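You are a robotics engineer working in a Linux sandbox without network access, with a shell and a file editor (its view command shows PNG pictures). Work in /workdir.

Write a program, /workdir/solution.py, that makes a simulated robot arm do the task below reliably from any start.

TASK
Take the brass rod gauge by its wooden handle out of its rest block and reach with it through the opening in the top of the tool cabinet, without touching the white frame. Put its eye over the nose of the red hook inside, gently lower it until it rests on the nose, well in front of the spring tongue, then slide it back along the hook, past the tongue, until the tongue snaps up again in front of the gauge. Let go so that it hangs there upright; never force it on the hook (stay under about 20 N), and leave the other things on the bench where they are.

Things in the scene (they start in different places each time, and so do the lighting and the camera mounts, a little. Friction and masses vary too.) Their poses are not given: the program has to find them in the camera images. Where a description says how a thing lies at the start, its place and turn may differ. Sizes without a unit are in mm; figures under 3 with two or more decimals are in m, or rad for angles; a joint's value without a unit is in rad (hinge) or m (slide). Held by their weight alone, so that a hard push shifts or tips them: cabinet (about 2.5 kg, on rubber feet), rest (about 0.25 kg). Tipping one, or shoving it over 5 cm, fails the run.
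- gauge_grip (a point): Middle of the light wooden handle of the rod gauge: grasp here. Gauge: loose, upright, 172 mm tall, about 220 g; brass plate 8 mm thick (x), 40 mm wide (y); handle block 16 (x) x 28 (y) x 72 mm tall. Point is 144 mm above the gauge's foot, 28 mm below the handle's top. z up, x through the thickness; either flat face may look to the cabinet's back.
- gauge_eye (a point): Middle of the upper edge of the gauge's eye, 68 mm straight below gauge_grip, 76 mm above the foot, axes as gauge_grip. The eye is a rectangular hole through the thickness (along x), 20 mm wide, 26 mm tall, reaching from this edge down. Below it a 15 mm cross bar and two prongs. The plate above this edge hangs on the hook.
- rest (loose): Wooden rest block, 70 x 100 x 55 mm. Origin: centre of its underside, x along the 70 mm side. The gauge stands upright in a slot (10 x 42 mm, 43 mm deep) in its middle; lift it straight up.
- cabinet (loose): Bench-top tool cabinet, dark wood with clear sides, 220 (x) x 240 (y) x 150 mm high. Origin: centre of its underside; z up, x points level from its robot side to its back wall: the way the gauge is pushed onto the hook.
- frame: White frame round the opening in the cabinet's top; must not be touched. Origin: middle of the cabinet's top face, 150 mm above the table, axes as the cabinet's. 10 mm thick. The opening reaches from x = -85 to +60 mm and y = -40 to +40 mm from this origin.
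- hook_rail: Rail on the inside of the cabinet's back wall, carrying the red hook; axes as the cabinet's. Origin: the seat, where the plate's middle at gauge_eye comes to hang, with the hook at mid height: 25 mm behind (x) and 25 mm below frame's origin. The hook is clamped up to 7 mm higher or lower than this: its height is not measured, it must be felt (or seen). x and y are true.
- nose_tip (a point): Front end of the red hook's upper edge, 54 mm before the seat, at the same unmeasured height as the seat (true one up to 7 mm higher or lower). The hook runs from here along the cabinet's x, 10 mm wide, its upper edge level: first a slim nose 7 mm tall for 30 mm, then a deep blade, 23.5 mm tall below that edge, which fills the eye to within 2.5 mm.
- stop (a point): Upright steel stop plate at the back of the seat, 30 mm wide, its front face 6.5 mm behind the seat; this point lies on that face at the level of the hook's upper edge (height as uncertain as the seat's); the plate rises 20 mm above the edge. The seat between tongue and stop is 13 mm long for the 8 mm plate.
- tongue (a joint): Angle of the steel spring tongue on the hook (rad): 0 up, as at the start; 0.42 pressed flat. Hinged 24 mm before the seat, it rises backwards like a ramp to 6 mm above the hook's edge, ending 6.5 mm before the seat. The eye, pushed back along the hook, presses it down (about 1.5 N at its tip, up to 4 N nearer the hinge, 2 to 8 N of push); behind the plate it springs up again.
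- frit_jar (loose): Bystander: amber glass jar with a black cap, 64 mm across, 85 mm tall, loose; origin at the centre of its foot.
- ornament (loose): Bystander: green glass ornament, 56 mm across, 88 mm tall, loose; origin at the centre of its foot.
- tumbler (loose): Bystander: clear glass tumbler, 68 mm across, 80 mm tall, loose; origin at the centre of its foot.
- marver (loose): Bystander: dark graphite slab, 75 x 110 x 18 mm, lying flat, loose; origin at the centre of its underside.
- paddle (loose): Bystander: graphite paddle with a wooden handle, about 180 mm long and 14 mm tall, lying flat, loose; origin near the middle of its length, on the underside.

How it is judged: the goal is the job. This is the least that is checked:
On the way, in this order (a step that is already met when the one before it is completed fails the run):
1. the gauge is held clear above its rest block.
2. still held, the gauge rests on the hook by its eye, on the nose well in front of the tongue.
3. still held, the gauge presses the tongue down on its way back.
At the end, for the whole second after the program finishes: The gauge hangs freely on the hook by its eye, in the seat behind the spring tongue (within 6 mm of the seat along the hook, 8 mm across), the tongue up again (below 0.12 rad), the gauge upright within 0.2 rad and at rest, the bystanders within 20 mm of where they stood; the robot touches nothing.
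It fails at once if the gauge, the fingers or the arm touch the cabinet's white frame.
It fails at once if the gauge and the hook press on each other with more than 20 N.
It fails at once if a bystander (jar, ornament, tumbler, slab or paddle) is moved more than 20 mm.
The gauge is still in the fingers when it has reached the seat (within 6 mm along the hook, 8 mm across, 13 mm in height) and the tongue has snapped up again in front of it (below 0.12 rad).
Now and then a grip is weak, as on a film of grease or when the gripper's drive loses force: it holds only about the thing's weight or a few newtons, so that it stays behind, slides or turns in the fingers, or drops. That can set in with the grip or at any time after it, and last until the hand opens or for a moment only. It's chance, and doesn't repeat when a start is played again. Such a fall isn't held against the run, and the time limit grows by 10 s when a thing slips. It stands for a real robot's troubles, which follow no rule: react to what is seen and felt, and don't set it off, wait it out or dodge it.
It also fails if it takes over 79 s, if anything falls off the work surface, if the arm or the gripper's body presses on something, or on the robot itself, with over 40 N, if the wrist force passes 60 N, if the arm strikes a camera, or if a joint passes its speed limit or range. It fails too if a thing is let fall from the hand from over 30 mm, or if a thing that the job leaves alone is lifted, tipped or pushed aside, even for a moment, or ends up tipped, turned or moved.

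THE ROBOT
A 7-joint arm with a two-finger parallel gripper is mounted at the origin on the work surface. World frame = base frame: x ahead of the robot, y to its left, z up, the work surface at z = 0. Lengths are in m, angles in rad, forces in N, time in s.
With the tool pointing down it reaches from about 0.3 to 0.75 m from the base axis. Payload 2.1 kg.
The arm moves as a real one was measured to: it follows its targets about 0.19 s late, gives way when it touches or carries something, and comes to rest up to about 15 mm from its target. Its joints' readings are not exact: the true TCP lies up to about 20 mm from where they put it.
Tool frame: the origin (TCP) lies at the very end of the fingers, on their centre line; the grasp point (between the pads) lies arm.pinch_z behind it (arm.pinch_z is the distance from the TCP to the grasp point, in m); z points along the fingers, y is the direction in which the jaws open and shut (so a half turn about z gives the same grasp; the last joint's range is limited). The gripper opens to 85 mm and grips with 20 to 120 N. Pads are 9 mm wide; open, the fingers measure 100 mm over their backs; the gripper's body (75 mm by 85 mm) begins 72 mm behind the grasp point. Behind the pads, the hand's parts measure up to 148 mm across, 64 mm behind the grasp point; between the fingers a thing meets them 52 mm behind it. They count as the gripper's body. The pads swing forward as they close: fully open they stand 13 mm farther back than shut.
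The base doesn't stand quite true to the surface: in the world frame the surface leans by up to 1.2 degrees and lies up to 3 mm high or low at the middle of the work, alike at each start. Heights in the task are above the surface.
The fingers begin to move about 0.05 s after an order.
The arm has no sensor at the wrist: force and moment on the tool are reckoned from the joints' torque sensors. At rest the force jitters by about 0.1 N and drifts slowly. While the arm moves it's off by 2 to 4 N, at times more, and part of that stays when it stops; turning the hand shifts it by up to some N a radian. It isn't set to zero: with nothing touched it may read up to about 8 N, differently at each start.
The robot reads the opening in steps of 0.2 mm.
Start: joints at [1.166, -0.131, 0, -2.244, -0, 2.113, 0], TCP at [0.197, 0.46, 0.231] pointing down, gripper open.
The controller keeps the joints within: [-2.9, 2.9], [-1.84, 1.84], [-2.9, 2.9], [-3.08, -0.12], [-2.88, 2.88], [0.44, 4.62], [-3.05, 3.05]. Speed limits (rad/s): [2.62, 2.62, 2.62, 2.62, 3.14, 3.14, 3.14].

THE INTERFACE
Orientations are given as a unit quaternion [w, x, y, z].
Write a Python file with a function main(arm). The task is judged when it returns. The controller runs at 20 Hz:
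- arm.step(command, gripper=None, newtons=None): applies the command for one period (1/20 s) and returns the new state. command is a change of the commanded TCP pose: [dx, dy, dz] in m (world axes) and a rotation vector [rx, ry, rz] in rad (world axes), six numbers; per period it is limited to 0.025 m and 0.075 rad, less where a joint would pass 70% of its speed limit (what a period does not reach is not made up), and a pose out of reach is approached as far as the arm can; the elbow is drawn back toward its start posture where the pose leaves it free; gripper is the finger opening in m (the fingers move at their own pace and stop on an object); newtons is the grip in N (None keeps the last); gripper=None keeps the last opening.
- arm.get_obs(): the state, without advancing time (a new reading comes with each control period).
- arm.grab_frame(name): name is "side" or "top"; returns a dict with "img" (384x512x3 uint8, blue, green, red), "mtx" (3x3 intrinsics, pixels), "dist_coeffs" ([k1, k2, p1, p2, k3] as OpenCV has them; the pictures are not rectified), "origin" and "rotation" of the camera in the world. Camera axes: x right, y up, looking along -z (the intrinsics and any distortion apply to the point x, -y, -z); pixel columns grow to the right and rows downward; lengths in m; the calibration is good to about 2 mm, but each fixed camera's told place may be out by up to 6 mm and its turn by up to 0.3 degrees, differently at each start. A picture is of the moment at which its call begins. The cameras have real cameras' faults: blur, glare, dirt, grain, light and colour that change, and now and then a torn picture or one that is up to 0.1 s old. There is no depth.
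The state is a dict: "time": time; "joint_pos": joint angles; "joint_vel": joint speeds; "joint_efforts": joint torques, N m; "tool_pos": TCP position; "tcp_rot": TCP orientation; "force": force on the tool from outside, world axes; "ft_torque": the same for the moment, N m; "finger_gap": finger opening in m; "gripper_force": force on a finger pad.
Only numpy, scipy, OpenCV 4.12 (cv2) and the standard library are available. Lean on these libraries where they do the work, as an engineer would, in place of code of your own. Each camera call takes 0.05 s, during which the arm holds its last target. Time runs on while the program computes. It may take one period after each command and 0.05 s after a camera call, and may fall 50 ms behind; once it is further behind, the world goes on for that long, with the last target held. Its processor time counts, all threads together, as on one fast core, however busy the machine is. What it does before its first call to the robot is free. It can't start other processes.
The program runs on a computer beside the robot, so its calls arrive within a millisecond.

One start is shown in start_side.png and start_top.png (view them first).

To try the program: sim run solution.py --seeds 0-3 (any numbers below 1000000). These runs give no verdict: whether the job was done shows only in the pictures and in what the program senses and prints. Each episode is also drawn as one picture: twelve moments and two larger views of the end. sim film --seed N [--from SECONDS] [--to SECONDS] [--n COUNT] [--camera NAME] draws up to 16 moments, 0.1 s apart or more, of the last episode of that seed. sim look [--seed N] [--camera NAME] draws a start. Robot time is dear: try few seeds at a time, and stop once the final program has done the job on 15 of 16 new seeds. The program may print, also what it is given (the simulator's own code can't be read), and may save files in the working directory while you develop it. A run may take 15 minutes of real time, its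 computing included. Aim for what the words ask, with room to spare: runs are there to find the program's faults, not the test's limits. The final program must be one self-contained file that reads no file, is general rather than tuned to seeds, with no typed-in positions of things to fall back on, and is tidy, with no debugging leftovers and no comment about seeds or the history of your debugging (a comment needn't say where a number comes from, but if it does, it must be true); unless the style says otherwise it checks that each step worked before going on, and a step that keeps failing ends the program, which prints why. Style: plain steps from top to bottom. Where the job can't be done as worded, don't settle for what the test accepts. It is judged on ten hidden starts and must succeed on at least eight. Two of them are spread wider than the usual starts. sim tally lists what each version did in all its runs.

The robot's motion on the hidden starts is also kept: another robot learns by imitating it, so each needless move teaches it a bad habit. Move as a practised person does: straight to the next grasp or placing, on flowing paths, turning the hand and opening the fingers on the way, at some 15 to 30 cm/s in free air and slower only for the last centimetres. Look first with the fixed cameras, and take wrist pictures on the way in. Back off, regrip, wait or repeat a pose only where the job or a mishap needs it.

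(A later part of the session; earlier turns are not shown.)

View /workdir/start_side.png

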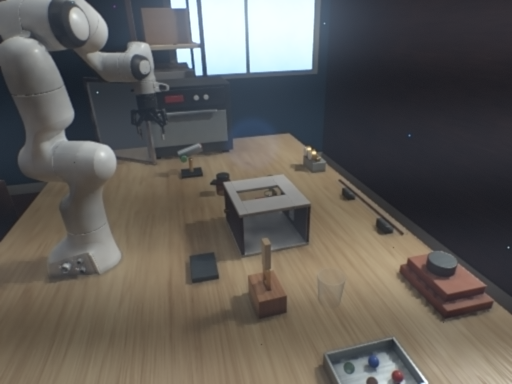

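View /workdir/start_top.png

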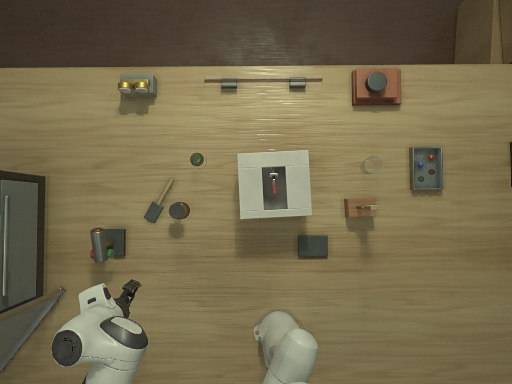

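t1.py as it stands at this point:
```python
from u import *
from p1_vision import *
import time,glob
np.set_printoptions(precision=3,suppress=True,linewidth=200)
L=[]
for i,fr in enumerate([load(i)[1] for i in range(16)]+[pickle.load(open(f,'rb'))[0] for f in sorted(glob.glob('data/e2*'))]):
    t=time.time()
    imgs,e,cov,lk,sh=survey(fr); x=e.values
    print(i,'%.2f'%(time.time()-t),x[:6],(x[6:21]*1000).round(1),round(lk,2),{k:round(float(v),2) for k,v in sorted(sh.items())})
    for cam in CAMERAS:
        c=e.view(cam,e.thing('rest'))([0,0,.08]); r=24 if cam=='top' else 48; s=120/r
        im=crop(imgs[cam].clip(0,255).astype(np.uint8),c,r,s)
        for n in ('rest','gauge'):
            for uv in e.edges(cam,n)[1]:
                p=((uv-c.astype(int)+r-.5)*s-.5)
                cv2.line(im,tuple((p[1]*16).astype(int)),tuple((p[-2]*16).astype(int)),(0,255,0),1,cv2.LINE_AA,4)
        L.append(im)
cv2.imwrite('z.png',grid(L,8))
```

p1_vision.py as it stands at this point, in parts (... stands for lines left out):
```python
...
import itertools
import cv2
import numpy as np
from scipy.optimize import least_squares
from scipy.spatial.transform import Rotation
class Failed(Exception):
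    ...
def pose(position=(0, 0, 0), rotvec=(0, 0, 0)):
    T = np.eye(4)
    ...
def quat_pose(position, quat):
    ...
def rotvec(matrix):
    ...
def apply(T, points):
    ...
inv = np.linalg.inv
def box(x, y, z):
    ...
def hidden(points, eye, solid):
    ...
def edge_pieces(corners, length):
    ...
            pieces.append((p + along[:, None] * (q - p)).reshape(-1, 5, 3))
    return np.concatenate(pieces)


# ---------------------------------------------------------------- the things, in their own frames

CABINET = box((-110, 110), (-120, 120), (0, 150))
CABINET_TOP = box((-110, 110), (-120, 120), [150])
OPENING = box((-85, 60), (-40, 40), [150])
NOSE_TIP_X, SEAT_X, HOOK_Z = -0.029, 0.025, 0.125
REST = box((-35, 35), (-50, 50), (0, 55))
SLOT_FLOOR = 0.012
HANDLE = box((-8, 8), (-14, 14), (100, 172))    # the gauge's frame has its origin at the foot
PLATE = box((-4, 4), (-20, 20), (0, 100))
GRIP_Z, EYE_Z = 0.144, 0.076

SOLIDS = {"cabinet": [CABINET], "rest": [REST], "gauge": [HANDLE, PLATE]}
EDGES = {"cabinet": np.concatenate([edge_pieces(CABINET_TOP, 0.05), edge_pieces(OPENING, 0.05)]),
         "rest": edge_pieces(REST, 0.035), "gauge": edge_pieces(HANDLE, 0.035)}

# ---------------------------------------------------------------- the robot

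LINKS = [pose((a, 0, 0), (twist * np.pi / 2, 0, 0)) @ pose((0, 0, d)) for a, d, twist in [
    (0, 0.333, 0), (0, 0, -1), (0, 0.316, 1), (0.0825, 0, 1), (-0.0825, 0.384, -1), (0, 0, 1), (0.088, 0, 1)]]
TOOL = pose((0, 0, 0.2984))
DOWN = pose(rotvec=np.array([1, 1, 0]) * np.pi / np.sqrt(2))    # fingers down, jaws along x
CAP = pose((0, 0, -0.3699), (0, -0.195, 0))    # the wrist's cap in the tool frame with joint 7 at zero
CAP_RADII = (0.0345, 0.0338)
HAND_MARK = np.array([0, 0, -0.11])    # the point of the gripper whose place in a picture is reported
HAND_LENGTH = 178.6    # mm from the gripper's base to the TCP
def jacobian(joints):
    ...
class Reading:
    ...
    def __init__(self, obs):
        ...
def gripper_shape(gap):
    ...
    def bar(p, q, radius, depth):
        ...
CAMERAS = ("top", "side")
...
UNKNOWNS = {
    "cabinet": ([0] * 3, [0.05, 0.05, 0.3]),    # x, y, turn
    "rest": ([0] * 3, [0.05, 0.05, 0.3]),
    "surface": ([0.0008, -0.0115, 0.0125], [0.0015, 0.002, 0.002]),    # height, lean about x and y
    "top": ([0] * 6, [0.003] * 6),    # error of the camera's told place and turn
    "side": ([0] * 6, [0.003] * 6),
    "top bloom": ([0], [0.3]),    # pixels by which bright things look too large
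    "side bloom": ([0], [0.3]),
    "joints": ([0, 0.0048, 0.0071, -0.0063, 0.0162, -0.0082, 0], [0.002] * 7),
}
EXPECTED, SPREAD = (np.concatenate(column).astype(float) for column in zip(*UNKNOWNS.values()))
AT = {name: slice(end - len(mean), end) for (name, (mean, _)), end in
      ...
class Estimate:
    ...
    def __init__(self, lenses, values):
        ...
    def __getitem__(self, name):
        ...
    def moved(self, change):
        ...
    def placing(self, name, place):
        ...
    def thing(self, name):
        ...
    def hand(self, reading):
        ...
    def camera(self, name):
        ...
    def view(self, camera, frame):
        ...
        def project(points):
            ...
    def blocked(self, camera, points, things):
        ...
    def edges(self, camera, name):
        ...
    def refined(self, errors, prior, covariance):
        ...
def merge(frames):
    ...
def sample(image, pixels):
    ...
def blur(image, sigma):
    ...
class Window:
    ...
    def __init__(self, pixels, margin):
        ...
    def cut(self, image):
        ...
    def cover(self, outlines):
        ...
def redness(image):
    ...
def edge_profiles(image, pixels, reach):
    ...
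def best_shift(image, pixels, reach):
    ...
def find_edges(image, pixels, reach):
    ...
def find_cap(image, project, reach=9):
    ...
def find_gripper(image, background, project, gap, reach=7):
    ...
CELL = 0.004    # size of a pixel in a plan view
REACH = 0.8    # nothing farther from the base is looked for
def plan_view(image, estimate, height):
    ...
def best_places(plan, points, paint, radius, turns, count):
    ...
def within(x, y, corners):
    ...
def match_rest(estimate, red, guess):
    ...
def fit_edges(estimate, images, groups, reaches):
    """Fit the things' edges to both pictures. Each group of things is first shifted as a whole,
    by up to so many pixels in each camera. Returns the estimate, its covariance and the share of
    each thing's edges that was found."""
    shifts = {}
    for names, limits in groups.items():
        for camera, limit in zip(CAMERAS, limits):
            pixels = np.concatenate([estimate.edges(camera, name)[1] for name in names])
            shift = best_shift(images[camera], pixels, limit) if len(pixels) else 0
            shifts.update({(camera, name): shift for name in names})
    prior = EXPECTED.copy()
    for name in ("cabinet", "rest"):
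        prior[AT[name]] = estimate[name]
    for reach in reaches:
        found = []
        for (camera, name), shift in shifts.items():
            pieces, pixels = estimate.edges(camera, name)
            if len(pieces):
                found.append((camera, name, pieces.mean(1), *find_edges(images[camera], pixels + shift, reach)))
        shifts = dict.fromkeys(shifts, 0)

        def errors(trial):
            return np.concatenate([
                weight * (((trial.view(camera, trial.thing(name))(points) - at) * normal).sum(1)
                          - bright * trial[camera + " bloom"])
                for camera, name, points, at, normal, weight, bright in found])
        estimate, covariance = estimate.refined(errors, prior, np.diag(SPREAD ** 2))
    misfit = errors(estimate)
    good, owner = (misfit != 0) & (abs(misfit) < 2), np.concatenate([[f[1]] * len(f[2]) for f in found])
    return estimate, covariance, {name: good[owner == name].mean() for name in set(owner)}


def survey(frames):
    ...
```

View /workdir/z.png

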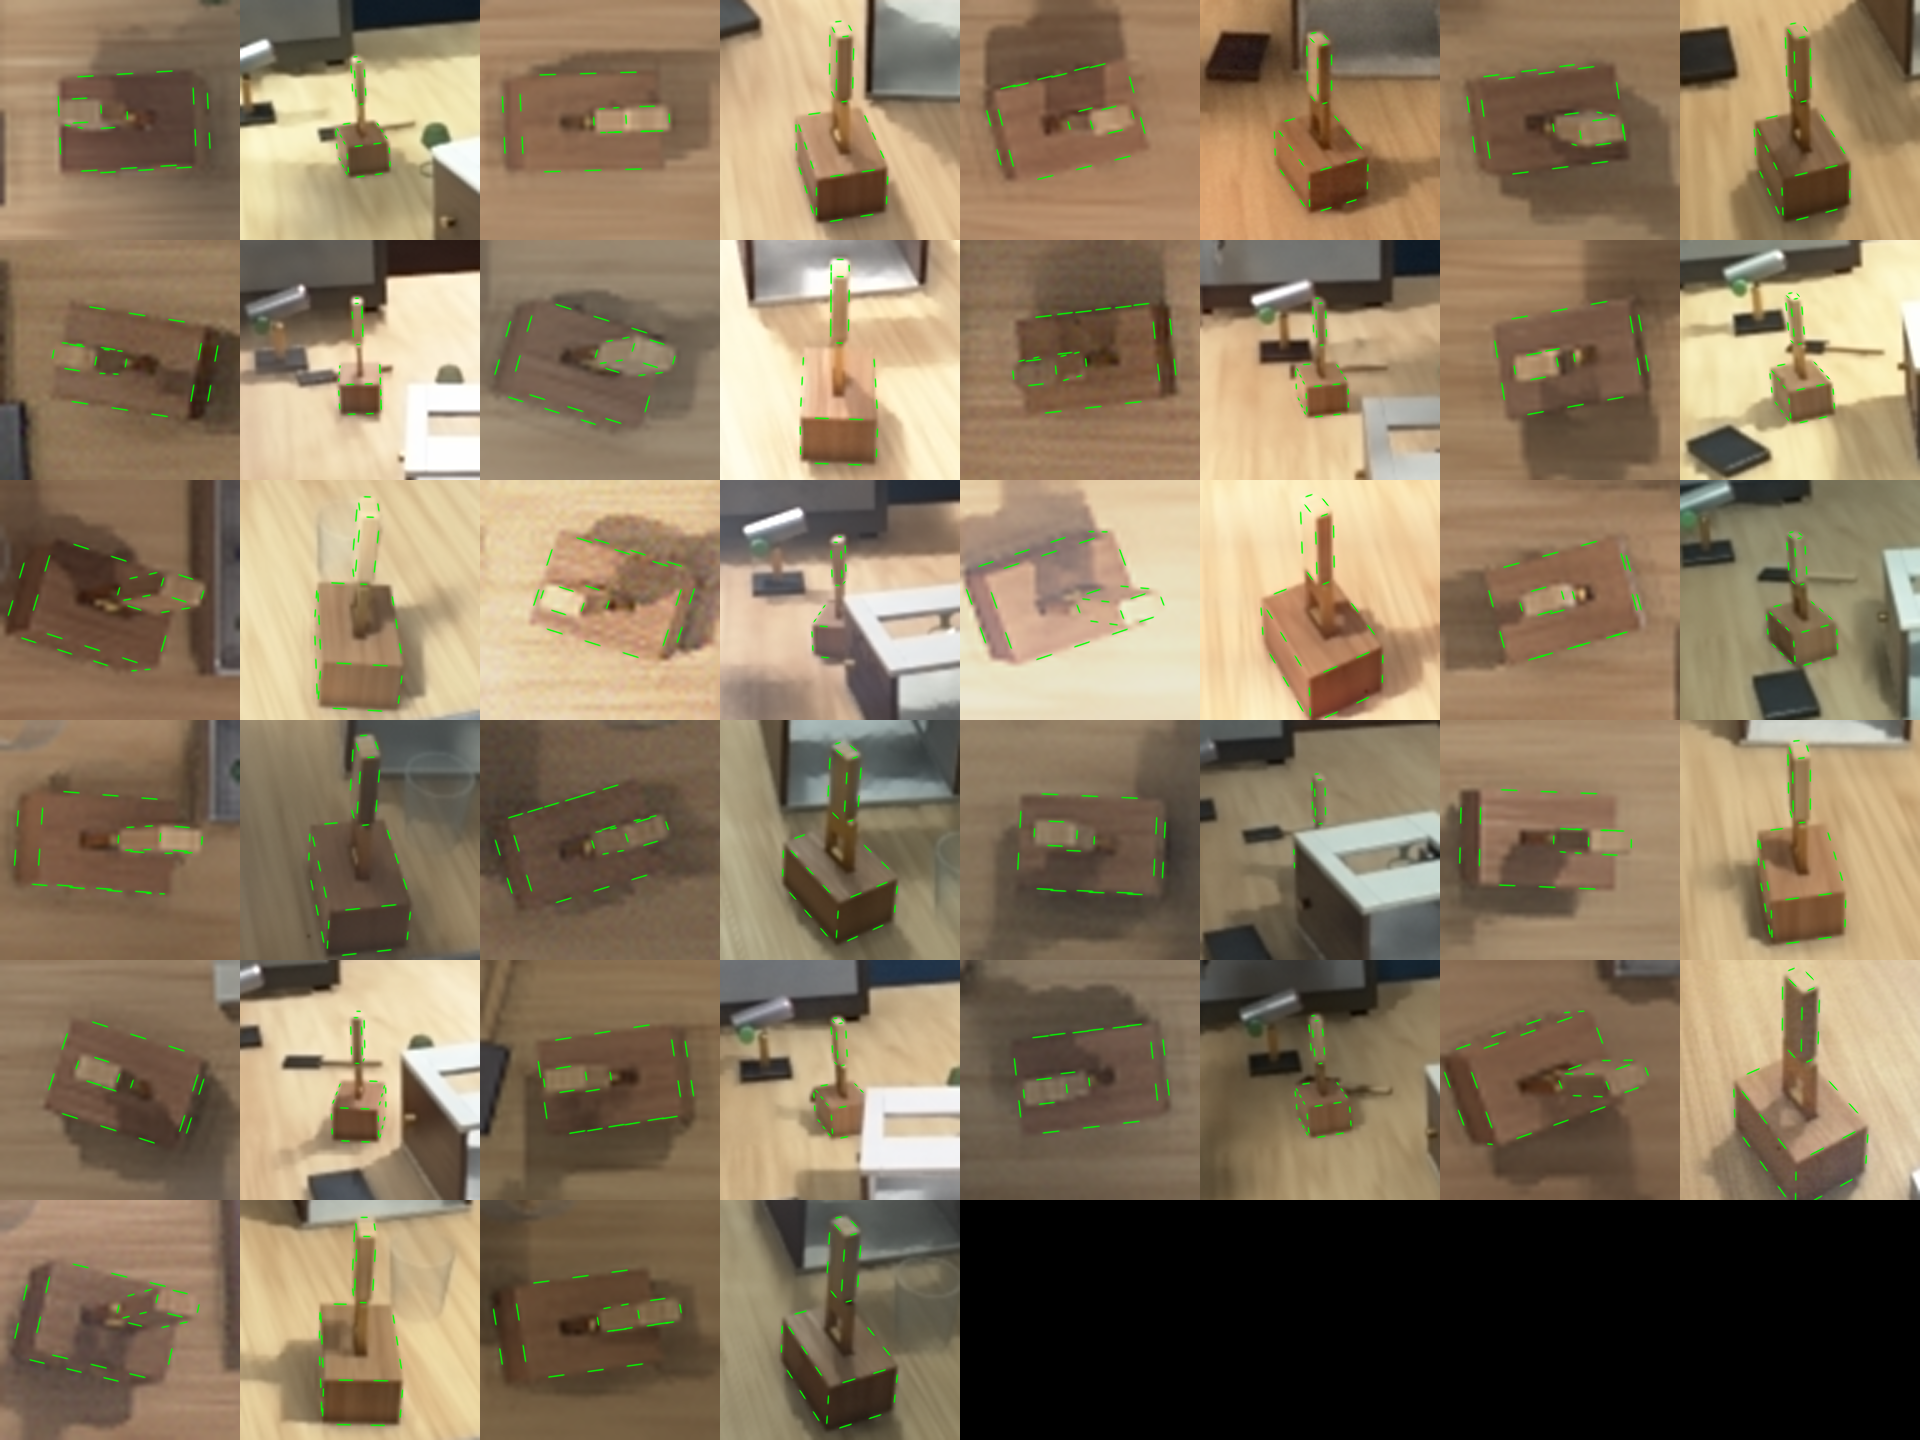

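```bash
cd /workdir; python3 - <<'E'
s=open('p1_vision.py').read()
s=s.replace('CABINET_TOP = box((-110, 110), (-120, 120), [150])','FRAME = box((-110, 110), (-120, 120), (140, 150))').replace("edge_pieces(CABINET_TOP, 0.05)","edge_pieces(FRAME, 0.05)")
s=s.replace("np.concatenate([[f[1]] * len(f[2]) for f in found])","np.concatenate([[f[1]] * len(f[2]) for f in found])")
open('p1_vision.py','w').write(s)
E
cat > p2_motion.py <<'E'


# ---------------------------------------------------------------- moving

PERIOD = 0.05
STICTION = np.array([2, 2, 1, 2, 8, 10, 9]) / 1000    # rad by which each joint trails a slow target
GRIP_FORCE = 70
OPEN = 0.05


def as_pose(place):
    """A place is six numbers: a position and a rotation vector."""
    return pose(place[:3], place[3:])


def as_place(T):
    return np.r_[T[:3, 3], rotvec(T)]


def difference(a, b):
    """The shift and turn, in world axes, from pose b to pose a."""
    return np.r_[a[:3, 3] - b[:3, 3], rotvec(a @ b.T * 0 + pose(rotvec=rotvec(a[:3, :3] @ b[:3, :3].T)))]


def shifted(T, change):
    out = pose(rotvec=change[3:]) @ T
    out[:3, 3] = T[:3, 3] + change[:3]
    return out


def flowing_path(start, waypoints, acceleration=0.6):
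    """Places, one per period, through waypoints (place, corner radius, speed on the way there)."""
    places, speeds = [np.array(start)], [0.0]
    points = [places[0]] + [np.array(w[0], float) for w in waypoints]
    share = np.linspace(0, 1, 41)[1:, None]
    for i, (_, radius, speed) in enumerate(waypoints, 1):
        last = i == len(waypoints)
        corner, onward = points[i], points[i] if last else points[i + 1]
        enter, leave = (corner + (p - corner) * min(limit, radius / (np.linalg.norm((p - corner)[:3]) + 1e-9))
                        for p, limit in ((places[-1], 1), (onward, 0.7)))
        places += list(places[-1] + share * (enter - places[-1]))
        speeds += [speed] * len(share)
        if not last:
            places += list((1 - share) ** 2 * enter + 2 * share * (1 - share) * corner + share ** 2 * leave)
            speeds += [min(max(speed, waypoints[i][2]), np.sqrt(acceleration * radius) + 0.01)] * len(share)
    places, speeds = np.array(places), np.array(speeds)
    steps = np.linalg.norm(np.diff(places, axis=0) * (1, 1, 1, 0.15, 0.15, 0.15), axis=1)
    speeds[-1] = 0
    for i in range(len(steps)):
        speeds[i + 1] = min(speeds[i + 1], np.sqrt(speeds[i] ** 2 + 2 * acceleration * steps[i]))
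    for i in reversed(range(len(steps))):
        speeds[i] = min(speeds[i], np.sqrt(speeds[i + 1] ** 2 + 2 * acceleration * steps[i]))
    times = np.r_[0, np.cumsum(2 * steps / (speeds[1:] + speeds[:-1] + 1e-9) + 1e-9)]
    ticks = np.arange(PERIOD, times[-1] + PERIOD, PERIOD)
    return np.array([np.interp(ticks, times, column) for column in places.T]).T


class Robot:
    """Steers the gauge, or the place it will have between the fingers, in the frame of a thing."""

    def __init__(self, arm, estimate, covariance, background):
        self.arm, self.estimate, self.covariance, self.background = arm, estimate, covariance, background
        self.now = Reading(arm.get_obs())
        self.command, self.wanted = self.now.pose, [self.now.pose] * 7
        self.trim, self.drag = np.zeros(6), np.zeros(7)
        self.forces = [self.now.force] * 3
        self.grasp = None
        self.frame, self.target = "gauge", None
        self.work_at("gauge")

    def hold(self):
        """Pose of the gauge's eye in the tool frame."""
        hold = inv(DOWN) @ pose((0, 0, EYE_Z - GRIP_Z + self.arm.pinch_z))
        if self.grasp is None:
            return hold
        eye = self.estimate.thing("gauge") @ pose((0, 0, EYE_Z))
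        _, y, z, roll, _, _ = as_place(DOWN @ inv(self.estimate.hand(self.grasp)) @ eye)
        return inv(DOWN) @ pose((0, y, z), (roll, 0, 0))

    def place(self):
        """Where the eye is now, in the frame being worked in."""
        return as_place(inv(self.estimate.thing(self.frame)) @ self.estimate.hand(self.now) @ self.hold())

    def work_at(self, frame):
        self.frame = frame
        self.target = self.place()

    def force(self):
        """The force on the tool, smoothed, in the frame being worked in."""
        return np.mean(self.forces[-3:], 0) @ self.estimate.thing(self.frame)[:3, :3]

    def step(self, target=None, gripper=None, free=(1, 1, 1)):
        """One period toward a target. Along the free axes the arm's tracking error is trimmed away."""
        self.target = self.target if target is None else np.array(target, float)
        frame = self.estimate.thing(self.frame)
        misreading = inv(self.estimate.hand(self.now)) @ self.now.pose
        wanted = frame @ as_pose(self.target) @ inv(self.hold()) @ misreading
        motion = difference(wanted, self.wanted[-1])
        self.wanted = self.wanted[1:] + [wanted]

        error = np.mean([difference(T, self.now.pose) for T in self.wanted[1:5]], 0)
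        lever = self.now.pose[:3, :3] @ self.hold()[:3, 3]
        error[:3] = frame[:3, :3] @ (free * ((error[:3] + np.cross(error[3:], lever)) @ frame[:3, :3]))
        error[:3] -= np.cross(error[3:], lever)
        speed = np.linalg.norm(self.now.velocity)
        self.trim += 3 * PERIOD / (1 + (speed / 0.1) ** 2) * error
        self.trim = np.clip(self.trim, -TRIM_LIMIT, TRIM_LIMIT)
        turns = np.linalg.pinv(self.now.jacobian) @ motion
        self.drag += (np.sign(turns) - self.drag) * (1 - np.exp(-abs(turns) / 0.004))

        change = difference(shifted(wanted, self.trim + self.now.jacobian @ (STICTION * self.drag)), self.command)
        change /= max(1, np.linalg.norm(change[:3]) / 0.024, np.linalg.norm(change[3:]) / 0.07)
        self.command = shifted(self.command, change)
        self.now = Reading(self.arm.step(change, gripper, GRIP_FORCE))
        self.forces = self.forces[-9:] + [self.now.force]

    def look(self, camera):
        """Take a picture of the hand and refine the estimate with it."""
        reading, image = self.now, self.arm.grab_frame(camera)["img"]
        self.now, self.wanted = Reading(self.arm.get_obs()), self.wanted[1:] + self.wanted[-1:]
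        self.sight(camera, image, reading)

    def sight(self, camera, image, reading):
        part = pose(rotvec=(0, 0, -reading.joints[6])) @ CAP if camera == "top" else np.eye(4)
        project = self.estimate.view(camera, self.estimate.hand(reading) @ part)
        if camera == "top":
            mark, pixel, noise = np.zeros(3), find_cap(image, project), 0.25 ** 2 * np.eye(2)
        else:
            mark, (pixel, noise) = HAND_MARK, find_gripper(image, self.background, project, reading.gap)
        print('   sight', camera, round(reading.time,2), None if pixel is None else (pixel-project(mark)).round(2), np.sqrt(np.diag(noise)).round(2), reading.velocity.round(3))  # DEV
        if pixel is None:
            return
        smear = project(mark + 0.04 * reading.velocity @ (reading.pose @ part)[:3, :3]) - project(mark)
        scale = inv(np.linalg.cholesky(noise + np.outer(smear, smear)))
        self.estimate, self.covariance = self.estimate.refined(
            lambda trial: scale @ (trial.view(camera, trial.hand(reading) @ part)(mark) - pixel),
            self.estimate.values, self.covariance)

    def follow(self, waypoints, gripper=None, look_when=None):
        """Follow a flowing path, glancing with the cameras in turn wherever look_when(place) holds."""
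        cameras, since = itertools.cycle(CAMERAS), 0
        path = flowing_path(self.target, waypoints)
        for place in path[:-1]:
            since += 1
            if look_when and since > 3 and look_when(place):
                self.look(next(cameras))
                since = 0
            else:
                self.step(place, gripper)
        self.step(path[-1], gripper)

    def settle(self, tolerance, limit=1.5):
        """Wait for the eye to come to its target; says whether it did."""
        for _ in range(round(limit / PERIOD)):
            if (abs(self.place() - self.target)[:3] < tolerance).all():
                return True
            self.step()
        return False


TRIM_LIMIT = np.array([0.02] * 3 + [0.05] * 3)


def at(x, y, z):
    return np.array([x, y, z, 0, 0, 0.0])


# ---------------------------------------------------------------- the job

def main(arm):
    frames = {camera: [] for camera in CAMERAS}
    for camera in CAMERAS * 4:
        frames[camera].append(arm.grab_frame(camera))
    images, estimate, covariance, likeness, shares = survey(frames)
    robot = Robot(arm, estimate, covariance, images["side"])
    arm.robot = robot  # DEV
    robot.sight("top", images["top"], robot.now)

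    # reach
    above = at(0, 0, EYE_Z + 0.105)
    middle = (robot.target + above) / 2
    world = apply(robot.estimate.thing("gauge"), middle[:3])
    world[:2] *= max(1, 0.42 / np.linalg.norm(world[:2]))
    middle[:3] = apply(inv(robot.estimate.thing("gauge")), world)
    half = np.linalg.norm((above - middle)[:3])
    robot.follow([(middle, 0.6 * half, 0.28), (above, 0.05, 0.28), (at(0, 0, EYE_Z), 0, 0.09)], OPEN,
                 lambda p: np.linalg.norm(p[:2]) < 0.015)
    robot.look("side"); robot.look("top")
    print('settle', robot.settle((0.0015, 0.002, 0.002)), robot.now.time, robot.place()*1000)
    for _ in range(20):
        gap = robot.now.gap
        robot.step(gripper=0.0)
        if gap < 0.03 and gap - robot.now.gap < 0.0003:
            break
    robot.grasp = robot.now
    print('grasp', robot.now.time, robot.now.gap, as_place(DOWN@robot.hold())*1000)
    robot.work_at("cabinet")
    up = robot.target.copy(); up[2] = EYE_Z + 0.2
    entry = at(NOSE_TIP_X - 0.018, 0, HOOK_Z + 0.0095)
    over = entry.copy(); over[2] = up[2]
    mid=robot.target+[0,0,.05,0,0,0]
    robot.follow([(mid,0.002,0.09),(up, 0.06, 0.25), (over, 0.04, 0.25), (entry, 0, 0.11)], None,
                 lambda p: np.linalg.norm((p - entry)[:2]) < 0.015 or np.linalg.norm((p-up)[:2])<0.015 and p[2]>0.14)
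    robot.look("side"); robot.look("top")
    print('settle', robot.settle((0.004, 0.001, 0.001)), robot.now.time, robot.place()*1000)
    zero = robot.force()
    def say(tag): print(tag, '%.2f' % robot.now.time, (robot.target[:3]*1000).round(1), (robot.place()*1000).round(1), (robot.force()-zero).round(1), round(robot.now.gap*1000,1))
    for place in flowing_path(robot.target, [(entry + at(0.029, 0, 0), 0, 0.03)]):
        robot.step(place); say('in')
        if (robot.force() - zero)[0] < -5: print('BUMP'); return
    for _ in range(4): robot.step(); say('in')
    zero = robot.force()
    while robot.target[2] > HOOK_Z - 0.025:
        robot.step(robot.target - at(0, 0, 0.018 * PERIOD), free=(1, 1, 0)); say('down')
        if (robot.force() - zero)[2] > 3: break
    for _ in range(5): robot.step(free=(1, 1, 0)); say('rest')
    robot.look("side"); robot.look("top")
    while robot.target[0] < SEAT_X + 0.02:
        robot.step(robot.target + at(0.02 * PERIOD, 0, 0), free=(0, 0, 0)); say('slide')
        if (robot.force() - zero)[0] < -9: break
    for _ in range(5): robot.step(free=(0, 0, 0)); say('seat')
    robot.look("side"); robot.look("top")
    robot.follow([(robot.target + at(0, 0, 0.0) - at(0.006, 0, 0), 0, 0.03)]); say('relax')
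    for _ in range(8): robot.step(gripper=OPEN,free=(0,0,0)); say('open')
    robot.follow([(robot.target + at(0, 0, 0.09), 0, 0.15)])
    for _ in range(5): robot.step()
    robot.look("side"); robot.look("top")
E
cat > p3_dev.py <<'E'

_main=main
import pickle,time,traceback
class Rec:
    def __init__(s,arm): s.a=arm;s.pinch_z=arm.pinch_z;s.log=[];s.shots=[];s.robot=None
    def get_obs(s): return s.a.get_obs()
    def step(s,c,g=None,n=None):
        o=s.a.step(c,g,n); r=s.robot
        s.log.append((np.array(c),g,o,r.frame,r.target.copy(),r.place(),r.estimate.values)); return o
    def grab_frame(s,n):
        o=s.a.get_obs(); f=s.a.grab_frame(n); r=s.robot
        s.shots.append((n,o,f,None if r is None else (r.estimate.values,r.hold(),r.grasp is not None))); return f
def main(arm):
    np.set_printoptions(precision=4,suppress=True,linewidth=200)
    r=Rec(arm)
    try: _main(r)
    finally:
        name='data/r_%d.pkl'%(time.time_ns()//1000%10**11)
        pickle.dump((r.log,r.shots),open(name,'wb')); print('saved',name)
E
cat > mk.sh <<'E'
cat p1_vision.py p2_motion.py p3_dev.py > dev.py
E
sh mk.sh; python3 t1.py | cut -c1-20,130- | sed 's/np.str_//g'; sim run dev.py --seeds 0
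```

```text
0 0.63 [ 0.686 -0.03  -0.6  -2.4] 0.89 {('cabinet'): 0.8, ('gauge'): 0.82, ('rest'): 0.89}
1 0.62 [ 0.658 -0.06   2.4  -2.6] 0.8 {('cabinet'): 0.93, ('gauge'): 0.88, ('rest'): 0.9}
2 0.63 [ 0.577  0.11   3.9   0.9] 0.74 {('cabinet'): 0.95, ('gauge'): 0.78, ('rest'): 0.94}
3 0.62 [ 0.651  0.05   0.1  -0.6] 0.85 {('cabinet'): 0.89, ('gauge'): 0.67, ('rest'): 0.91}
4 0.63 [ 0.579 -0.01   1.2   0.5] 0.71 {('cabinet'): 0.96, ('gauge'): 1.0, ('rest'): 0.83}
5 0.62 [ 0.577 -0.01   2.4   3.4] 0.8 {('cabinet'): 0.9, ('gauge'): 0.79, ('rest'): 0.75}
6 0.62 [ 0.522 -0.07  -1.4  -0.3] 0.76 {('cabinet'): 0.99, ('gauge'): 0.71, ('rest'): 0.79}
7 0.61 [ 0.631  0.12   1.6  -1.2] 0.75 {('cabinet'): 0.93, ('gauge'): 0.67, ('rest'): 0.84}
8 0.61 [ 0.619  0.10   1.8  -3.7] 0.82 {('cabinet'): 0.76, ('gauge'): 0.83, ('rest'): 0.77}
9 0.60 [ 0.542  0.08   2.1  -0.3] 0.57 {('cabinet'): 0.89, ('gauge'): 0.88, ('rest'): 0.95}
10 0.60 [ 0.596  0.0    0.5  -1.8] 0.72 {('cabinet'): 0.85, ('gauge'): 0.75, ('rest'): 0.8}
11 0.59 [ 0.661  0.08   3.2   3.5] 0.86 {('cabinet'): 0.93, ('gauge'): 0.72, ('rest'): 0.97}
12 0.60 [ 0.662 -0.16   1.9   0.2] 0.85 {('cabinet'): 0.95, ('gauge'): 0.88, ('rest'): 0.89}
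13 0.58 [ 0.639 -0.02   2.2  -2.5] 0.77 {('cabinet'): 0.9, ('gauge'): 0.92, ('rest'): 0.97}
14 0.57 [ 0.587  0.07   0.5   2.4] 0.74 {('cabinet'): 0.83, ('gauge'): 0.73, ('rest'): 1.0}
15 0.61 [ 0.535  0.07  -1.1  -1.1] 0.77 {('cabinet'): 0.91, ('gauge'): 0.77, ('rest'): 0.93}
16 0.60 [ 0.668  0.03   1.3  -2. ] 0.86 {('cabinet'): 0.89, ('gauge'): 0.75, ('rest'): 0.81}
17 0.63 [ 0.54  -0.09   4.8   1.1] 0.87 {('cabinet'): 0.97, ('gauge'): 0.72, ('rest'): 0.9}
18 0.60 [0.645 0.0427   2.4] 0.86 {('cabinet'): 0.76, ('gauge'): 0.8, ('rest'): 0.8}
19 0.61 [ 0.616  0.01   1.2  -2.1] 0.7 {('cabinet'): 0.94, ('gauge'): 0.71, ('rest'): 0.92}
20 0.60 [ 0.669 -0.02  -3.8   0.3] 0.7 {('cabinet'): 0.86, ('gauge'): 0.71, ('rest'): 0.88}
21 0.60 [ 0.658 -0.06  -1.4   0.8] 0.76 {('cabinet'): 0.92, ('gauge'): 0.92, ('rest'): 0.97}
seed 0: ran (20.8 s, 0.65 s of it while the program computed)
  peaks (forces smoothed over 0.04 s; joint_speed as a share of its limit): {'wrist_N': 7.26, 'joint_speed': 0.29}
  printed:
       sight top 1.0 [-0.94 -2.16] [0.25 0.25] [ 0.002 -0.001  0.   ]
       sight top 4.15 [-2.91 -0.36] [0.25 0.25] [ 0.037 -0.203  0.004]
       sight side 4.35 [-0.08  0.76] [0.2  0.39] [ 0.028 -0.129 -0.086]
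       sight top 4.55 [ 0.99 -0.18] [0.25 0.25] [ 0.014 -0.057 -0.149]
       sight side 4.75 [-0.01  0.26] [0.2  0.38] [ 0.022  0.011 -0.109]
       sight top 4.95 [ 0.1  -0.03] [0.25 0.25] [ 0.006  0.012 -0.088]
       sight side 5.15 [-0.03  0.62] [0.2  0.38] [-0.005  0.008 -0.08 ]
       sight top 5.2 [ 0.03 -0.01] [0.25 0.25] [-0.008  0.007 -0.07 ]
    settle True 6.5 [-0.2858  1.9285 77.6229  3.7687 -4.2963 -1.0136]
    grasp 6.9 0.014377999999999998 [ -0.      -1.1555 -50.3227   0.0758   0.      -0.    ]
       sight top 7.6 [ 0.13 -0.02] [0.25 0.25] [ 0.001 -0.001  0.131]
       sight side 7.8 [0.02 0.3 ] [0.2  0.37] [-0.009  0.004  0.069]
       sight top 8.0 [ 0.16 -0.04] [0.25 0.25] [-0.002  0.008  0.126]
       sight side 8.2 [0.17 0.57] [0.21 0.39] [0.007 0.006 0.242]
       sight top 9.45 [ 0.54 -0.05] [0.25 0.25] [ 0.116  0.183 -0.008]
       sight side 9.65 [-0.12 -0.51] [0.4  1.13] [ 0.063  0.103 -0.057]
       sight top 9.85 [ 0.1  -0.11] [0.25 0.25] [ 0.053  0.022 -0.14 ]
       sight side 10.05 [-0.51 -0.24] [0.29 0.67] [ 0.02  -0.    -0.135]
       sight top 10.25 [ 0.07 -0.11] [0.25 0.25] [ 0.001 -0.011 -0.109]
       sight side 10.45 [-0.09  0.18] [0.22 0.39] [-0.005 -0.009 -0.111]
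       sight top 10.65 [ 0.03 -0.07] [0.25 0.25] [-0.004 -0.005 -0.115]
       sight side 10.75 [-0.08  0.21] [0.2  0.37] [-0.01  -0.004 -0.112]
       sight top 10.8 [ 0.08 -0.08] [0.25 0.25] [-0.009 -0.003 -0.093]
    settle True 11.75 [-44.5925  -0.5646 133.7105  -2.6026  -3.9759   0.1276]
    in 11.80 [-46.2   0.  134.5] [-44.4  -0.6 134.3  -2.6  -4.9   1. ] [ 0.3  0.  -0.1] 14.4
    in 11.85 [-44.8   0.  134.5] [-44.3  -0.6 134.7  -2.7  -5.7   1.7] [ 0.4  0.  -0.2] 14.4
    in 11.90 [-43.3   0.  134.5] [-44.1  -0.6 135.2  -2.8  -6.4   2.4] [ 0.6  0.1 -0.3] 14.4
    in 11.95 [-41.8   0.  134.5] [-44.   -0.8 135.3  -3.   -6.7   3.2] [ 0.8  0.1 -0.4] 14.4
    in 12.00 [-40.3   0.  134.5] [-44.   -1.  135.4  -3.1  -6.8   4. ] [ 1.   0.2 -0.5] 14.4
    in 12.05 [-38.8   0.  134.5] [-44.   -1.2 135.3  -3.4  -6.8   4.9] [ 0.9  0.2 -0.6] 14.4
    in 12.10 [-37.3   0.  134.5] [-43.8  -1.6 135.4  -3.6  -6.9   5.7] [ 0.8  0.2 -0.7] 14.4
    in 12.15 [-35.8   0.  134.5] [-43.6  -1.9 135.6  -3.7  -7.4   6.2] [ 0.9  0.2 -0.6] 14.4
    in 12.20 [-34.3   0.  134.5] [-43.1  -2.3 136.   -3.8  -8.3   6.6] [ 0.9  0.3 -0.7] 14.4
    in 12.25 [-32.8   0.  134.5] [-42.3  -2.6 136.6  -3.7  -9.6   6.8] [ 0.7  0.4 -0.6] 14.4
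    in 12.30 [-31.3   0.  134.5] [-41.3  -2.9 137.3  -3.7 -10.6   6.9] [ 0.2  0.5 -0.5] 14.4
    in 12.35 [-29.8   0.  134.5] [-40.   -3.1 137.9  -3.8 -10.9   6.8] [-0.2  0.7 -0.2] 14.4
    in 12.40 [-28.3   0.  134.5] [-38.5  -3.3 138.4  -3.9 -10.8   6.7] [-0.6  0.6 -0. ] 14.4
    in 12.45 [-26.8   0.  134.5] [-36.8  -3.3 138.6  -4.  -10.3   6.5] [-0.7  0.5  0.2] 14.4
    in 12.50 [-25.3   0.  134.5] [-34.8  -3.3 138.6  -4.2  -9.4   6.2] [-0.3  0.5  0.3] 14.4
    in 12.55 [-23.8   0.  134.5] [-32.6  -3.1 138.3  -4.3  -8.3   5.8] [0.1 0.6 0.5] 14.4
    in 12.60 [-22.3   0.  134.5] [-30.3  -3.  137.7  -4.4  -7.1   5.4] [0.5 0.7 0.7] 14.4
    in 12.65 [-20.8   0.  134.5] [-27.9  -2.7 137.   -4.5  -5.9   5.1] [0.5 0.8 0.7] 14.4
    in 12.70 [-19.3   0.  134.5] [-25.6  -2.5 136.2  -4.6  -4.5   4.7] [0.6 0.7 0.6] 14.4
    in 12.75 [-18.3   0.  134.5] [-23.2  -2.3 135.3  -4.7  -3.3   4.3] [0.5 0.7 0.7] 14.4
    in 12.80 [-18.    0.  134.5] [-20.9  -2.1 134.5  -4.7  -2.2   4. ] [0.7 1.  0.6] 14.4
    in 12.85 [-18.    0.  134.5] [-18.8  -1.9 133.7  -4.9  -1.2   3.7] [0.9 1.1 0.8] 14.4
    in 12.90 [-18.    0.  134.5] [-16.9  -1.8 133.1  -4.9  -0.5   3.4] [1.2 0.9 0.7] 14.4
    in 12.95 [-18.    0.  134.5] [-15.5  -1.6 132.5  -5.    0.2   3.2] [1.3 0.4 0.8] 14.4
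    in 13.00 [-18.    0.  134.5] [-14.3  -1.5 132.2  -5.1   0.6   3.1] [1.5 0.1 0.9] 14.4
    down 13.05 [-18.    0.  133.6] [-13.6  -1.4 132.   -5.2   1.    3. ] [ 0.2 -0.2  0. ] 14.4
    down 13.10 [-18.    0.  132.7] [-13.1  -1.3 132.   -5.2   1.    3.2] [ 0.2 -0.1  0. ] 14.4
    down 13.15 [-18.    0.  131.8] [-12.9  -1.1 132.1  -5.3   0.6   3.3] [ 0.2 -0.1  0.1] 14.4
    down 13.20 [-18.    0.  130.9] [-12.8  -1.  132.1  -5.2   0.5   3.4] [ 0.2 -0.1  0.2] 14.4
    down 13.25 [-18.   0. 130.] [-12.9  -0.7 132.1  -4.9   0.6   3.5] [ 0.1 -0.2  0.2] 14.4
    down 13.30 [-18.    0.  129.1] [-12.9  -0.5 132.1  -4.4   0.7   3.2] [-0.1 -0.4  0.1] 14.4
    down 13.35 [-18.    0.  128.2] [-13.   -0.2 132.1  -3.9   0.8   3.1] [-0.2 -0.6  0.1] 14.4
    down 13.40 [-18.    0.  127.3] [-13.1   0.1 132.   -3.3   1.2   2.8] [-0.3 -0.7  0.2] 14.4
    down 13.45 [-18.    0.  126.4] [-13.4   0.3 131.7  -2.7   1.8   2.4] [-0.5 -0.6  0.4] 14.4
    down 13.50 [-18.    0.  125.5] [-13.9   0.4 131.2  -2.3   3.    2.1] [-0.7 -0.5  0.8] 14.4
    down 13.55 [-18.    0.  124.6] [-14.    0.4 131.   -2.    3.3   1.8] [-0.7 -0.4  1.9] 14.4
    down 13.60 [-18.    0.  123.7] [-14.    0.4 131.1  -1.8   3.3   1.3] [-0.7 -0.4  2.9] 14.4
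    down 13.65 [-18.    0.  122.8] [-14.    0.4 131.   -1.4   3.4   0.9] [-0.5 -0.5  3.5] 14.4
    rest 13.70 [-18.    0.  122.8] [-14.    0.4 130.9  -1.1   3.4   0.5] [-0.6 -0.6  4. ] 14.4
    rest 13.75 [-18.    0.  122.8] [-14.    0.4 130.9  -0.8   3.4   0.2] [-0.8 -0.7  4.8] 14.4
    rest 13.80 [-18.    0.  122.8] [-14.    0.5 130.9  -0.6   3.3  -0.1] [-0.9 -0.7  5.7] 14.4
    rest 13.85 [-18.    0.  122.8] [-14.    0.4 130.9  -0.5   3.   -0.3] [-1.  -0.7  6. ] 14.4
    rest 13.90 [-18.    0.  122.8] [-14.    0.4 130.9  -0.3   2.4  -0.5] [-1.  -0.6  6.1] 14.4
       sight side 13.9 [0.13 0.57] [0.21 0.39] [-0.001  0.     0.   ]
       sight top 13.95 [ 0.05 -0.08] [0.25 0.25] [-0.001 -0.001  0.001]
    slide 14.05 [-17.    0.  122.8] [-14.1   0.4 130.8  -0.   -0.6  -0.5] [-0.8 -0.5  6. ] 14.4
    slide 14.10 [-16.    0.  122.8] [-14.1   0.4 130.8   0.1  -1.5  -0.6] [-0.7 -0.4  5.7] 14.4
    slide 14.15 [-15.    0.  122.8] [-14.1   0.4 130.8   0.1  -1.7  -0.6] [-0.5 -0.3  5.4] 14.4
    slide 14.20 [-14.    0.  122.8] [-14.1   0.4 130.9   0.3  -1.6  -0.9] [-0.4 -0.2  5.2] 14.4
    slide 14.25 [-13.    0.  122.8] [-14.1   0.4 130.9   0.5  -1.7  -1.1] [-0.3 -0.1  5.1] 14.4
    slide 14.30 [-12.    0.  122.8] [-14.1   0.4 130.9   0.7  -1.6  -1.4] [-0.3 -0.1  5.2] 14.4
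    slide 14.35 [-11.    0.  122.8] [-14.1   0.4 130.9   1.   -1.5  -1.7] [-0.4 -0.1  5.3] 14.4
    slide 14.40 [-10.    0.  122.8] [-14.1   0.3 130.8   1.1  -1.4  -1.9] [-0.3 -0.   5.3] 14.4
    slide 14.45 [ -9.    0.  122.8] [-14.1   0.3 130.9   1.3  -1.5  -2.1] [-0.3 -0.   5.4] 14.4
    slide 14.50 [ -8.    0.  122.8] [-14.1   0.3 130.9   1.4  -1.5  -2.3] [-0.4 -0.   5.4] 14.4
    slide 14.55 [ -7.    0.  122.8] [-14.    0.3 130.9   1.4  -1.5  -2.5] [-0.4  0.   5.3] 14.4
    slide 14.60 [ -6.    0.  122.8] [-14.    0.3 130.9   1.5  -1.6  -2.6] [-0.5  0.1  5.1] 14.4
    slide 14.65 [ -5.    0.  122.8] [-14.    0.3 130.9   1.6  -1.5  -2.4] [-0.6  0.1  4.7] 14.4
    slide 14.70 [ -4.    0.  122.8] [-14.    0.3 130.9   1.6  -1.6  -2.2] [-0.8  0.1  4.5] 14.4
    slide 14.75 [ -3.    0.  122.8] [-13.9   0.3 130.9   1.8  -1.6  -1.9] [-1.2  0.   4.4] 14.4
    slide 14.80 [ -2.    0.  122.8] [-13.6   0.2 130.9   1.7  -1.9  -1.6] [-1.5 -0.1  4.5] 14.4
    slide 14.85 [ -1.    0.  122.8] [-13.1   0.1 130.9   1.7  -2.3  -1.3] [-1.8 -0.2  4.6] 14.4
    slide 14.90 [  0.    0.  122.8] [-12.4   0.  130.9   1.7  -2.9  -1. ] [-1.8 -0.2  4.5] 14.4
    slide 14.95 [  1.    0.  122.8] [-11.4  -0.1 130.9   1.8  -3.8  -0.7] [-1.8 -0.3  4.5] 14.4
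    slide 15.00 [  2.    0.  122.8] [-10.3  -0.2 130.9   1.8  -4.5  -0.4] [-1.9 -0.2  4.5] 14.4
    slide 15.05 [  3.    0.  122.8] [ -9.2  -0.3 130.9   1.8  -4.9  -0.3] [-2.1 -0.3  4.6] 14.4
    slide 15.10 [  4.    0.  122.8] [ -8.2  -0.4 130.9   1.7  -4.8  -0. ] [-2.3 -0.3  4.7] 14.4
    slide 15.15 [  5.    0.  122.8] [ -7.2  -0.4 130.9   1.6  -4.5   0.1] [-2.5 -0.5  4.9] 14.4
    slide 15.20 [  6.    0.  122.8] [ -6.2  -0.5 131.    1.5  -4.    0.2] [-2.6 -0.6  5. ] 14.4
    slide 15.25 [  7.    0.  122.8] [ -5.3  -0.5 130.9   1.3  -3.3   0.4] [-2.7 -0.8  5. ] 14.4
    slide 15.30 [  8.    0.  122.8] [ -4.3  -0.6 131.    1.2  -2.7   0.4] [-2.4 -0.9  5.1] 14.4
    slide 15.35 [  9.    0.  122.8] [ -3.3  -0.6 130.9   1.   -2.    0.5] [-2.3 -1.   4.9] 14.4
    slide 15.40 [ 10.    0.  122.8] [ -2.3  -0.6 131.    0.8  -1.5   0.6] [-2.3 -1.1  4.7] 14.4
    slide 15.45 [ 11.    0.  122.8] [ -1.3  -0.6 131.    0.7  -0.9   0.6] [-2.4 -1.1  4.5] 14.4
    slide 15.50 [ 12.    0.  122.8] [ -0.5  -0.6 131.    0.5   0.1   0.6] [-2.9 -1.1  4.7] 14.4
    slide 15.55 [ 13.    0.  122.8] [ -0.3  -0.6 131.    0.1   2.6   0.6] [-3.3 -1.2  4.8] 14.4
    slide 15.60 [ 14.    0.  122.8] [ -0.2  -0.6 131.   -0.3   4.8   0.7] [-3.7 -1.4  4.9] 14.4
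    slide 15.65 [ 15.    0.  122.8] [  0.1  -0.6 131.   -0.6   6.7   0.8] [-3.7 -1.4  4.7] 14.4
    slide 15.70 [ 16.    0.  122.8] [  0.5  -0.7 131.   -0.9   7.9   0.7] [-3.6 -1.2  4.8] 14.4
    slide 15.75 [ 17.    0.  122.8] [  1.1  -0.7 131.1  -1.    8.5   0.7] [-3.4 -0.9  4.7] 14.4
    slide 15.80 [ 18.    0.  122.8] [  2.   -0.7 131.1  -1.    8.1   0.6] [-3.3 -0.7  4.6] 14.4
    slide 15.85 [ 19.    0.  122.8] [  3.2  -0.7 131.1  -0.9   7.    0.5] [-3.3 -0.7  4.4] 14.4
    slide 15.90 [ 20.    0.  122.8] [  4.4  -0.7 131.   -0.8   5.9   0.4] [-3.3 -0.6  4.2] 14.4
    slide 15.95 [ 21.    0.  122.8] [  5.7  -0.8 131.   -0.7   4.7   0.2] [-3.2 -0.3  4.2] 14.4
    slide 16.00 [ 22.    0.  122.8] [  7.   -0.9 131.   -0.6   3.4   0.2] [-3.   0.   4.1] 14.4
    slide 16.05 [ 23.    0.  122.8] [  8.3  -0.9 131.   -0.6   2.2   0.1] [-2.9  0.1  4.1] 14.4
    slide 16.10 [ 24.    0.  122.8] [  9.6  -0.9 131.   -0.4   1.1   0. ] [-2.8  0.2  4.1] 14.4
    slide 16.15 [ 25.    0.  122.8] [ 10.9  -1.  131.1  -0.3  -0.2  -0. ] [-2.8  0.2  4. ] 14.4
    slide 16.20 [ 26.    0.  122.8] [ 12.1  -1.  131.1  -0.2  -1.5  -0.1] [-2.7  0.2  4. ] 14.4
    slide 16.25 [ 27.    0.  122.8] [ 13.4  -1.  131.1  -0.1  -2.7  -0.1] [-2.7  0.   4.2] 14.4
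    slide 16.30 [ 28.    0.  122.8] [ 14.7  -1.  131.1   0.   -3.9  -0.1] [-2.7 -0.1  4.3] 14.4
    slide 16.35 [ 29.    0.  122.8] [ 16.1  -1.  131.    0.2  -5.2  -0.1] [-3.  -0.2  4.7] 14.4
    slide 16.40 [ 30.    0.  122.8] [ 17.3  -1.  131.1   0.2  -6.1  -0.1] [-3.3 -0.4  4.6] 14.4
    slide 16.45 [ 31.    0.  122.8] [ 18.5  -1.  131.1   0.2  -6.5   0. ] [-3.3 -0.3  4.6] 14.4
    slide 16.50 [ 32.    0.  122.8] [ 19.6  -1.  131.1   0.2  -6.5   0.1] [-2.9 -0.1  4.3] 14.4
    slide 16.55 [ 33.    0.  122.8] [ 20.6  -1.  131.1   0.1  -6.    0.1] [-2.5  0.2  4.2] 14.4
    slide 16.60 [ 34.    0.  122.8] [ 21.5  -1.1 131.1  -0.   -5.3   0.1] [-2.4  0.4  4.1] 14.4
    slide 16.65 [ 35.    0.  122.8] [ 22.4  -1.  131.1  -0.1  -4.5   0.2] [-2.5  0.5  4.1] 14.4
    slide 16.70 [ 36.    0.  122.8] [ 23.4  -1.  131.1  -0.2  -3.6   0.2] [-2.7  0.5  4. ] 14.4
    slide 16.75 [ 37.    0.  122.8] [ 24.4  -1.  131.1  -0.2  -2.8   0.2] [-2.9  0.5  3.8] 14.4
    slide 16.80 [ 38.    0.  122.8] [ 25.4  -1.  131.1  -0.2  -1.9   0.1] [-2.9  0.5  3.7] 14.4
    slide 16.85 [ 39.    0.  122.8] [ 26.4  -1.  131.1  -0.2  -1.2   0.2] [-2.8  0.5  3.7] 14.4
    slide 16.90 [ 40.    0.  122.8] [ 27.4  -1.  131.1  -0.2  -0.6   0.1] [-2.4  0.3  3.7] 14.4
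    slide 16.95 [ 41.    0.  122.8] [ 28.4  -1.  131.1  -0.2  -0.    0.1] [-2.6  0.   4.2] 14.4
    slide 17.00 [ 42.    0.  122.8] [ 28.3  -1.  131.1  -0.3   3.2  -0.3] [-2.8 -0.3  4.1] 14.4
    slide 17.05 [ 43.    0.  122.8] [ 28.4  -1.  131.1  -0.4   5.8  -0.6] [-3.4 -0.5  4.3] 14.4
    slide 17.10 [ 44.    0.  122.8] [ 28.4  -1.  131.1  -0.5   8.2  -0.9] [-3.6 -0.4  4.3] 14.4
    slide 17.15 [ 45.    0.  122.8] [ 28.3  -1.  131.1  -0.6  10.6  -1.2] [-4.1 -0.3  4.6] 14.4
    seat 17.20 [ 45.    0.  122.8] [ 28.4  -1.  131.1  -0.7  12.5  -1.3] [-4.5 -0.3  4.7] 14.4
    seat 17.25 [ 45.    0.  122.8] [ 28.4  -1.  131.1  -0.7  14.2  -1.5] [-4.9 -0.4  4.8] 14.4
    seat 17.30 [ 45.    0.  122.8] [ 28.4  -1.  131.1  -0.8  15.3  -1.6] [-5.2 -0.5  4.9] 14.4
    seat 17.35 [ 45.    0.  122.8] [ 28.4  -1.  131.2  -0.7  15.4  -1.7] [-5.4 -0.6  5. ] 14.4
    seat 17.40 [ 45.    0.  122.8] [ 28.4  -1.  131.1  -0.7  15.5  -1.7] [-5.5 -0.7  5. ] 14.4
       sight side 17.4 [0.12 0.51] [0.24 0.43] [-0.001  0.002 -0.001]
       sight top 17.45 [ 0.06 -0.11] [0.25 0.25] [-0.     0.001 -0.001]
    relax 17.80 [ 39.    0.  122.8] [ 28.5  -1.  131.1  -0.8  15.5  -1.7] [-6.2 -0.8  5.1] 14.4
    open 17.85 [ 39.    0.  122.8] [ 28.6  -1.  131.1  -0.8  15.4  -1.7] [-6.8 -0.8  5.6] 14.4
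    open 17.90 [ 39.    0.  122.8] [ 30.5  -0.7 130.6  -0.   10.6  -1.8] [-5.3 -0.7  4.8] 20.4
    open 17.95 [ 39.    0.  122.8] [ 35.1  -0.1 129.6   1.7  -1.1  -2. ] [-3.3 -0.5  4. ] 27.8
    open 18.00 [ 39.    0.  122.8] [ 38.6   0.2 127.9   3.   -9.4  -2.3] [-0.9 -0.4  3. ] 35.4
    open 18.05 [ 39.    0.  122.8] [ 40.9   0.5 125.9   3.8 -14.3  -2.5] [-0.2 -0.3  3.4] 42.8
    open 18.10 [ 39.    0.  122.8] [ 42.1   0.6 124.1   4.1 -16.4  -2.5] [ 0.1 -0.2  3.3] 49.3
    open 18.15 [ 39.    0.  122.8] [ 42.5   0.7 122.6   4.1 -16.5  -2.5] [ 0.4 -0.   3.2] 49.9
    open 18.20 [ 39.    0.  122.8] [ 42.5   0.7 121.6   4.  -15.7  -2.2] [ 0.2 -0.   2.8] 49.9
       sight side 19.35 [-0.25 -0.26] [0.35 0.94] [-0.005 -0.     0.   ]
       sight top 19.4 [0.06 0.01] [0.25 0.25] [-0.004 -0.    -0.004]
    saved data/r_22166647072.pkl
seed 0 drawn, picture: /workdir/pics/film_25_0.png
1 run
```

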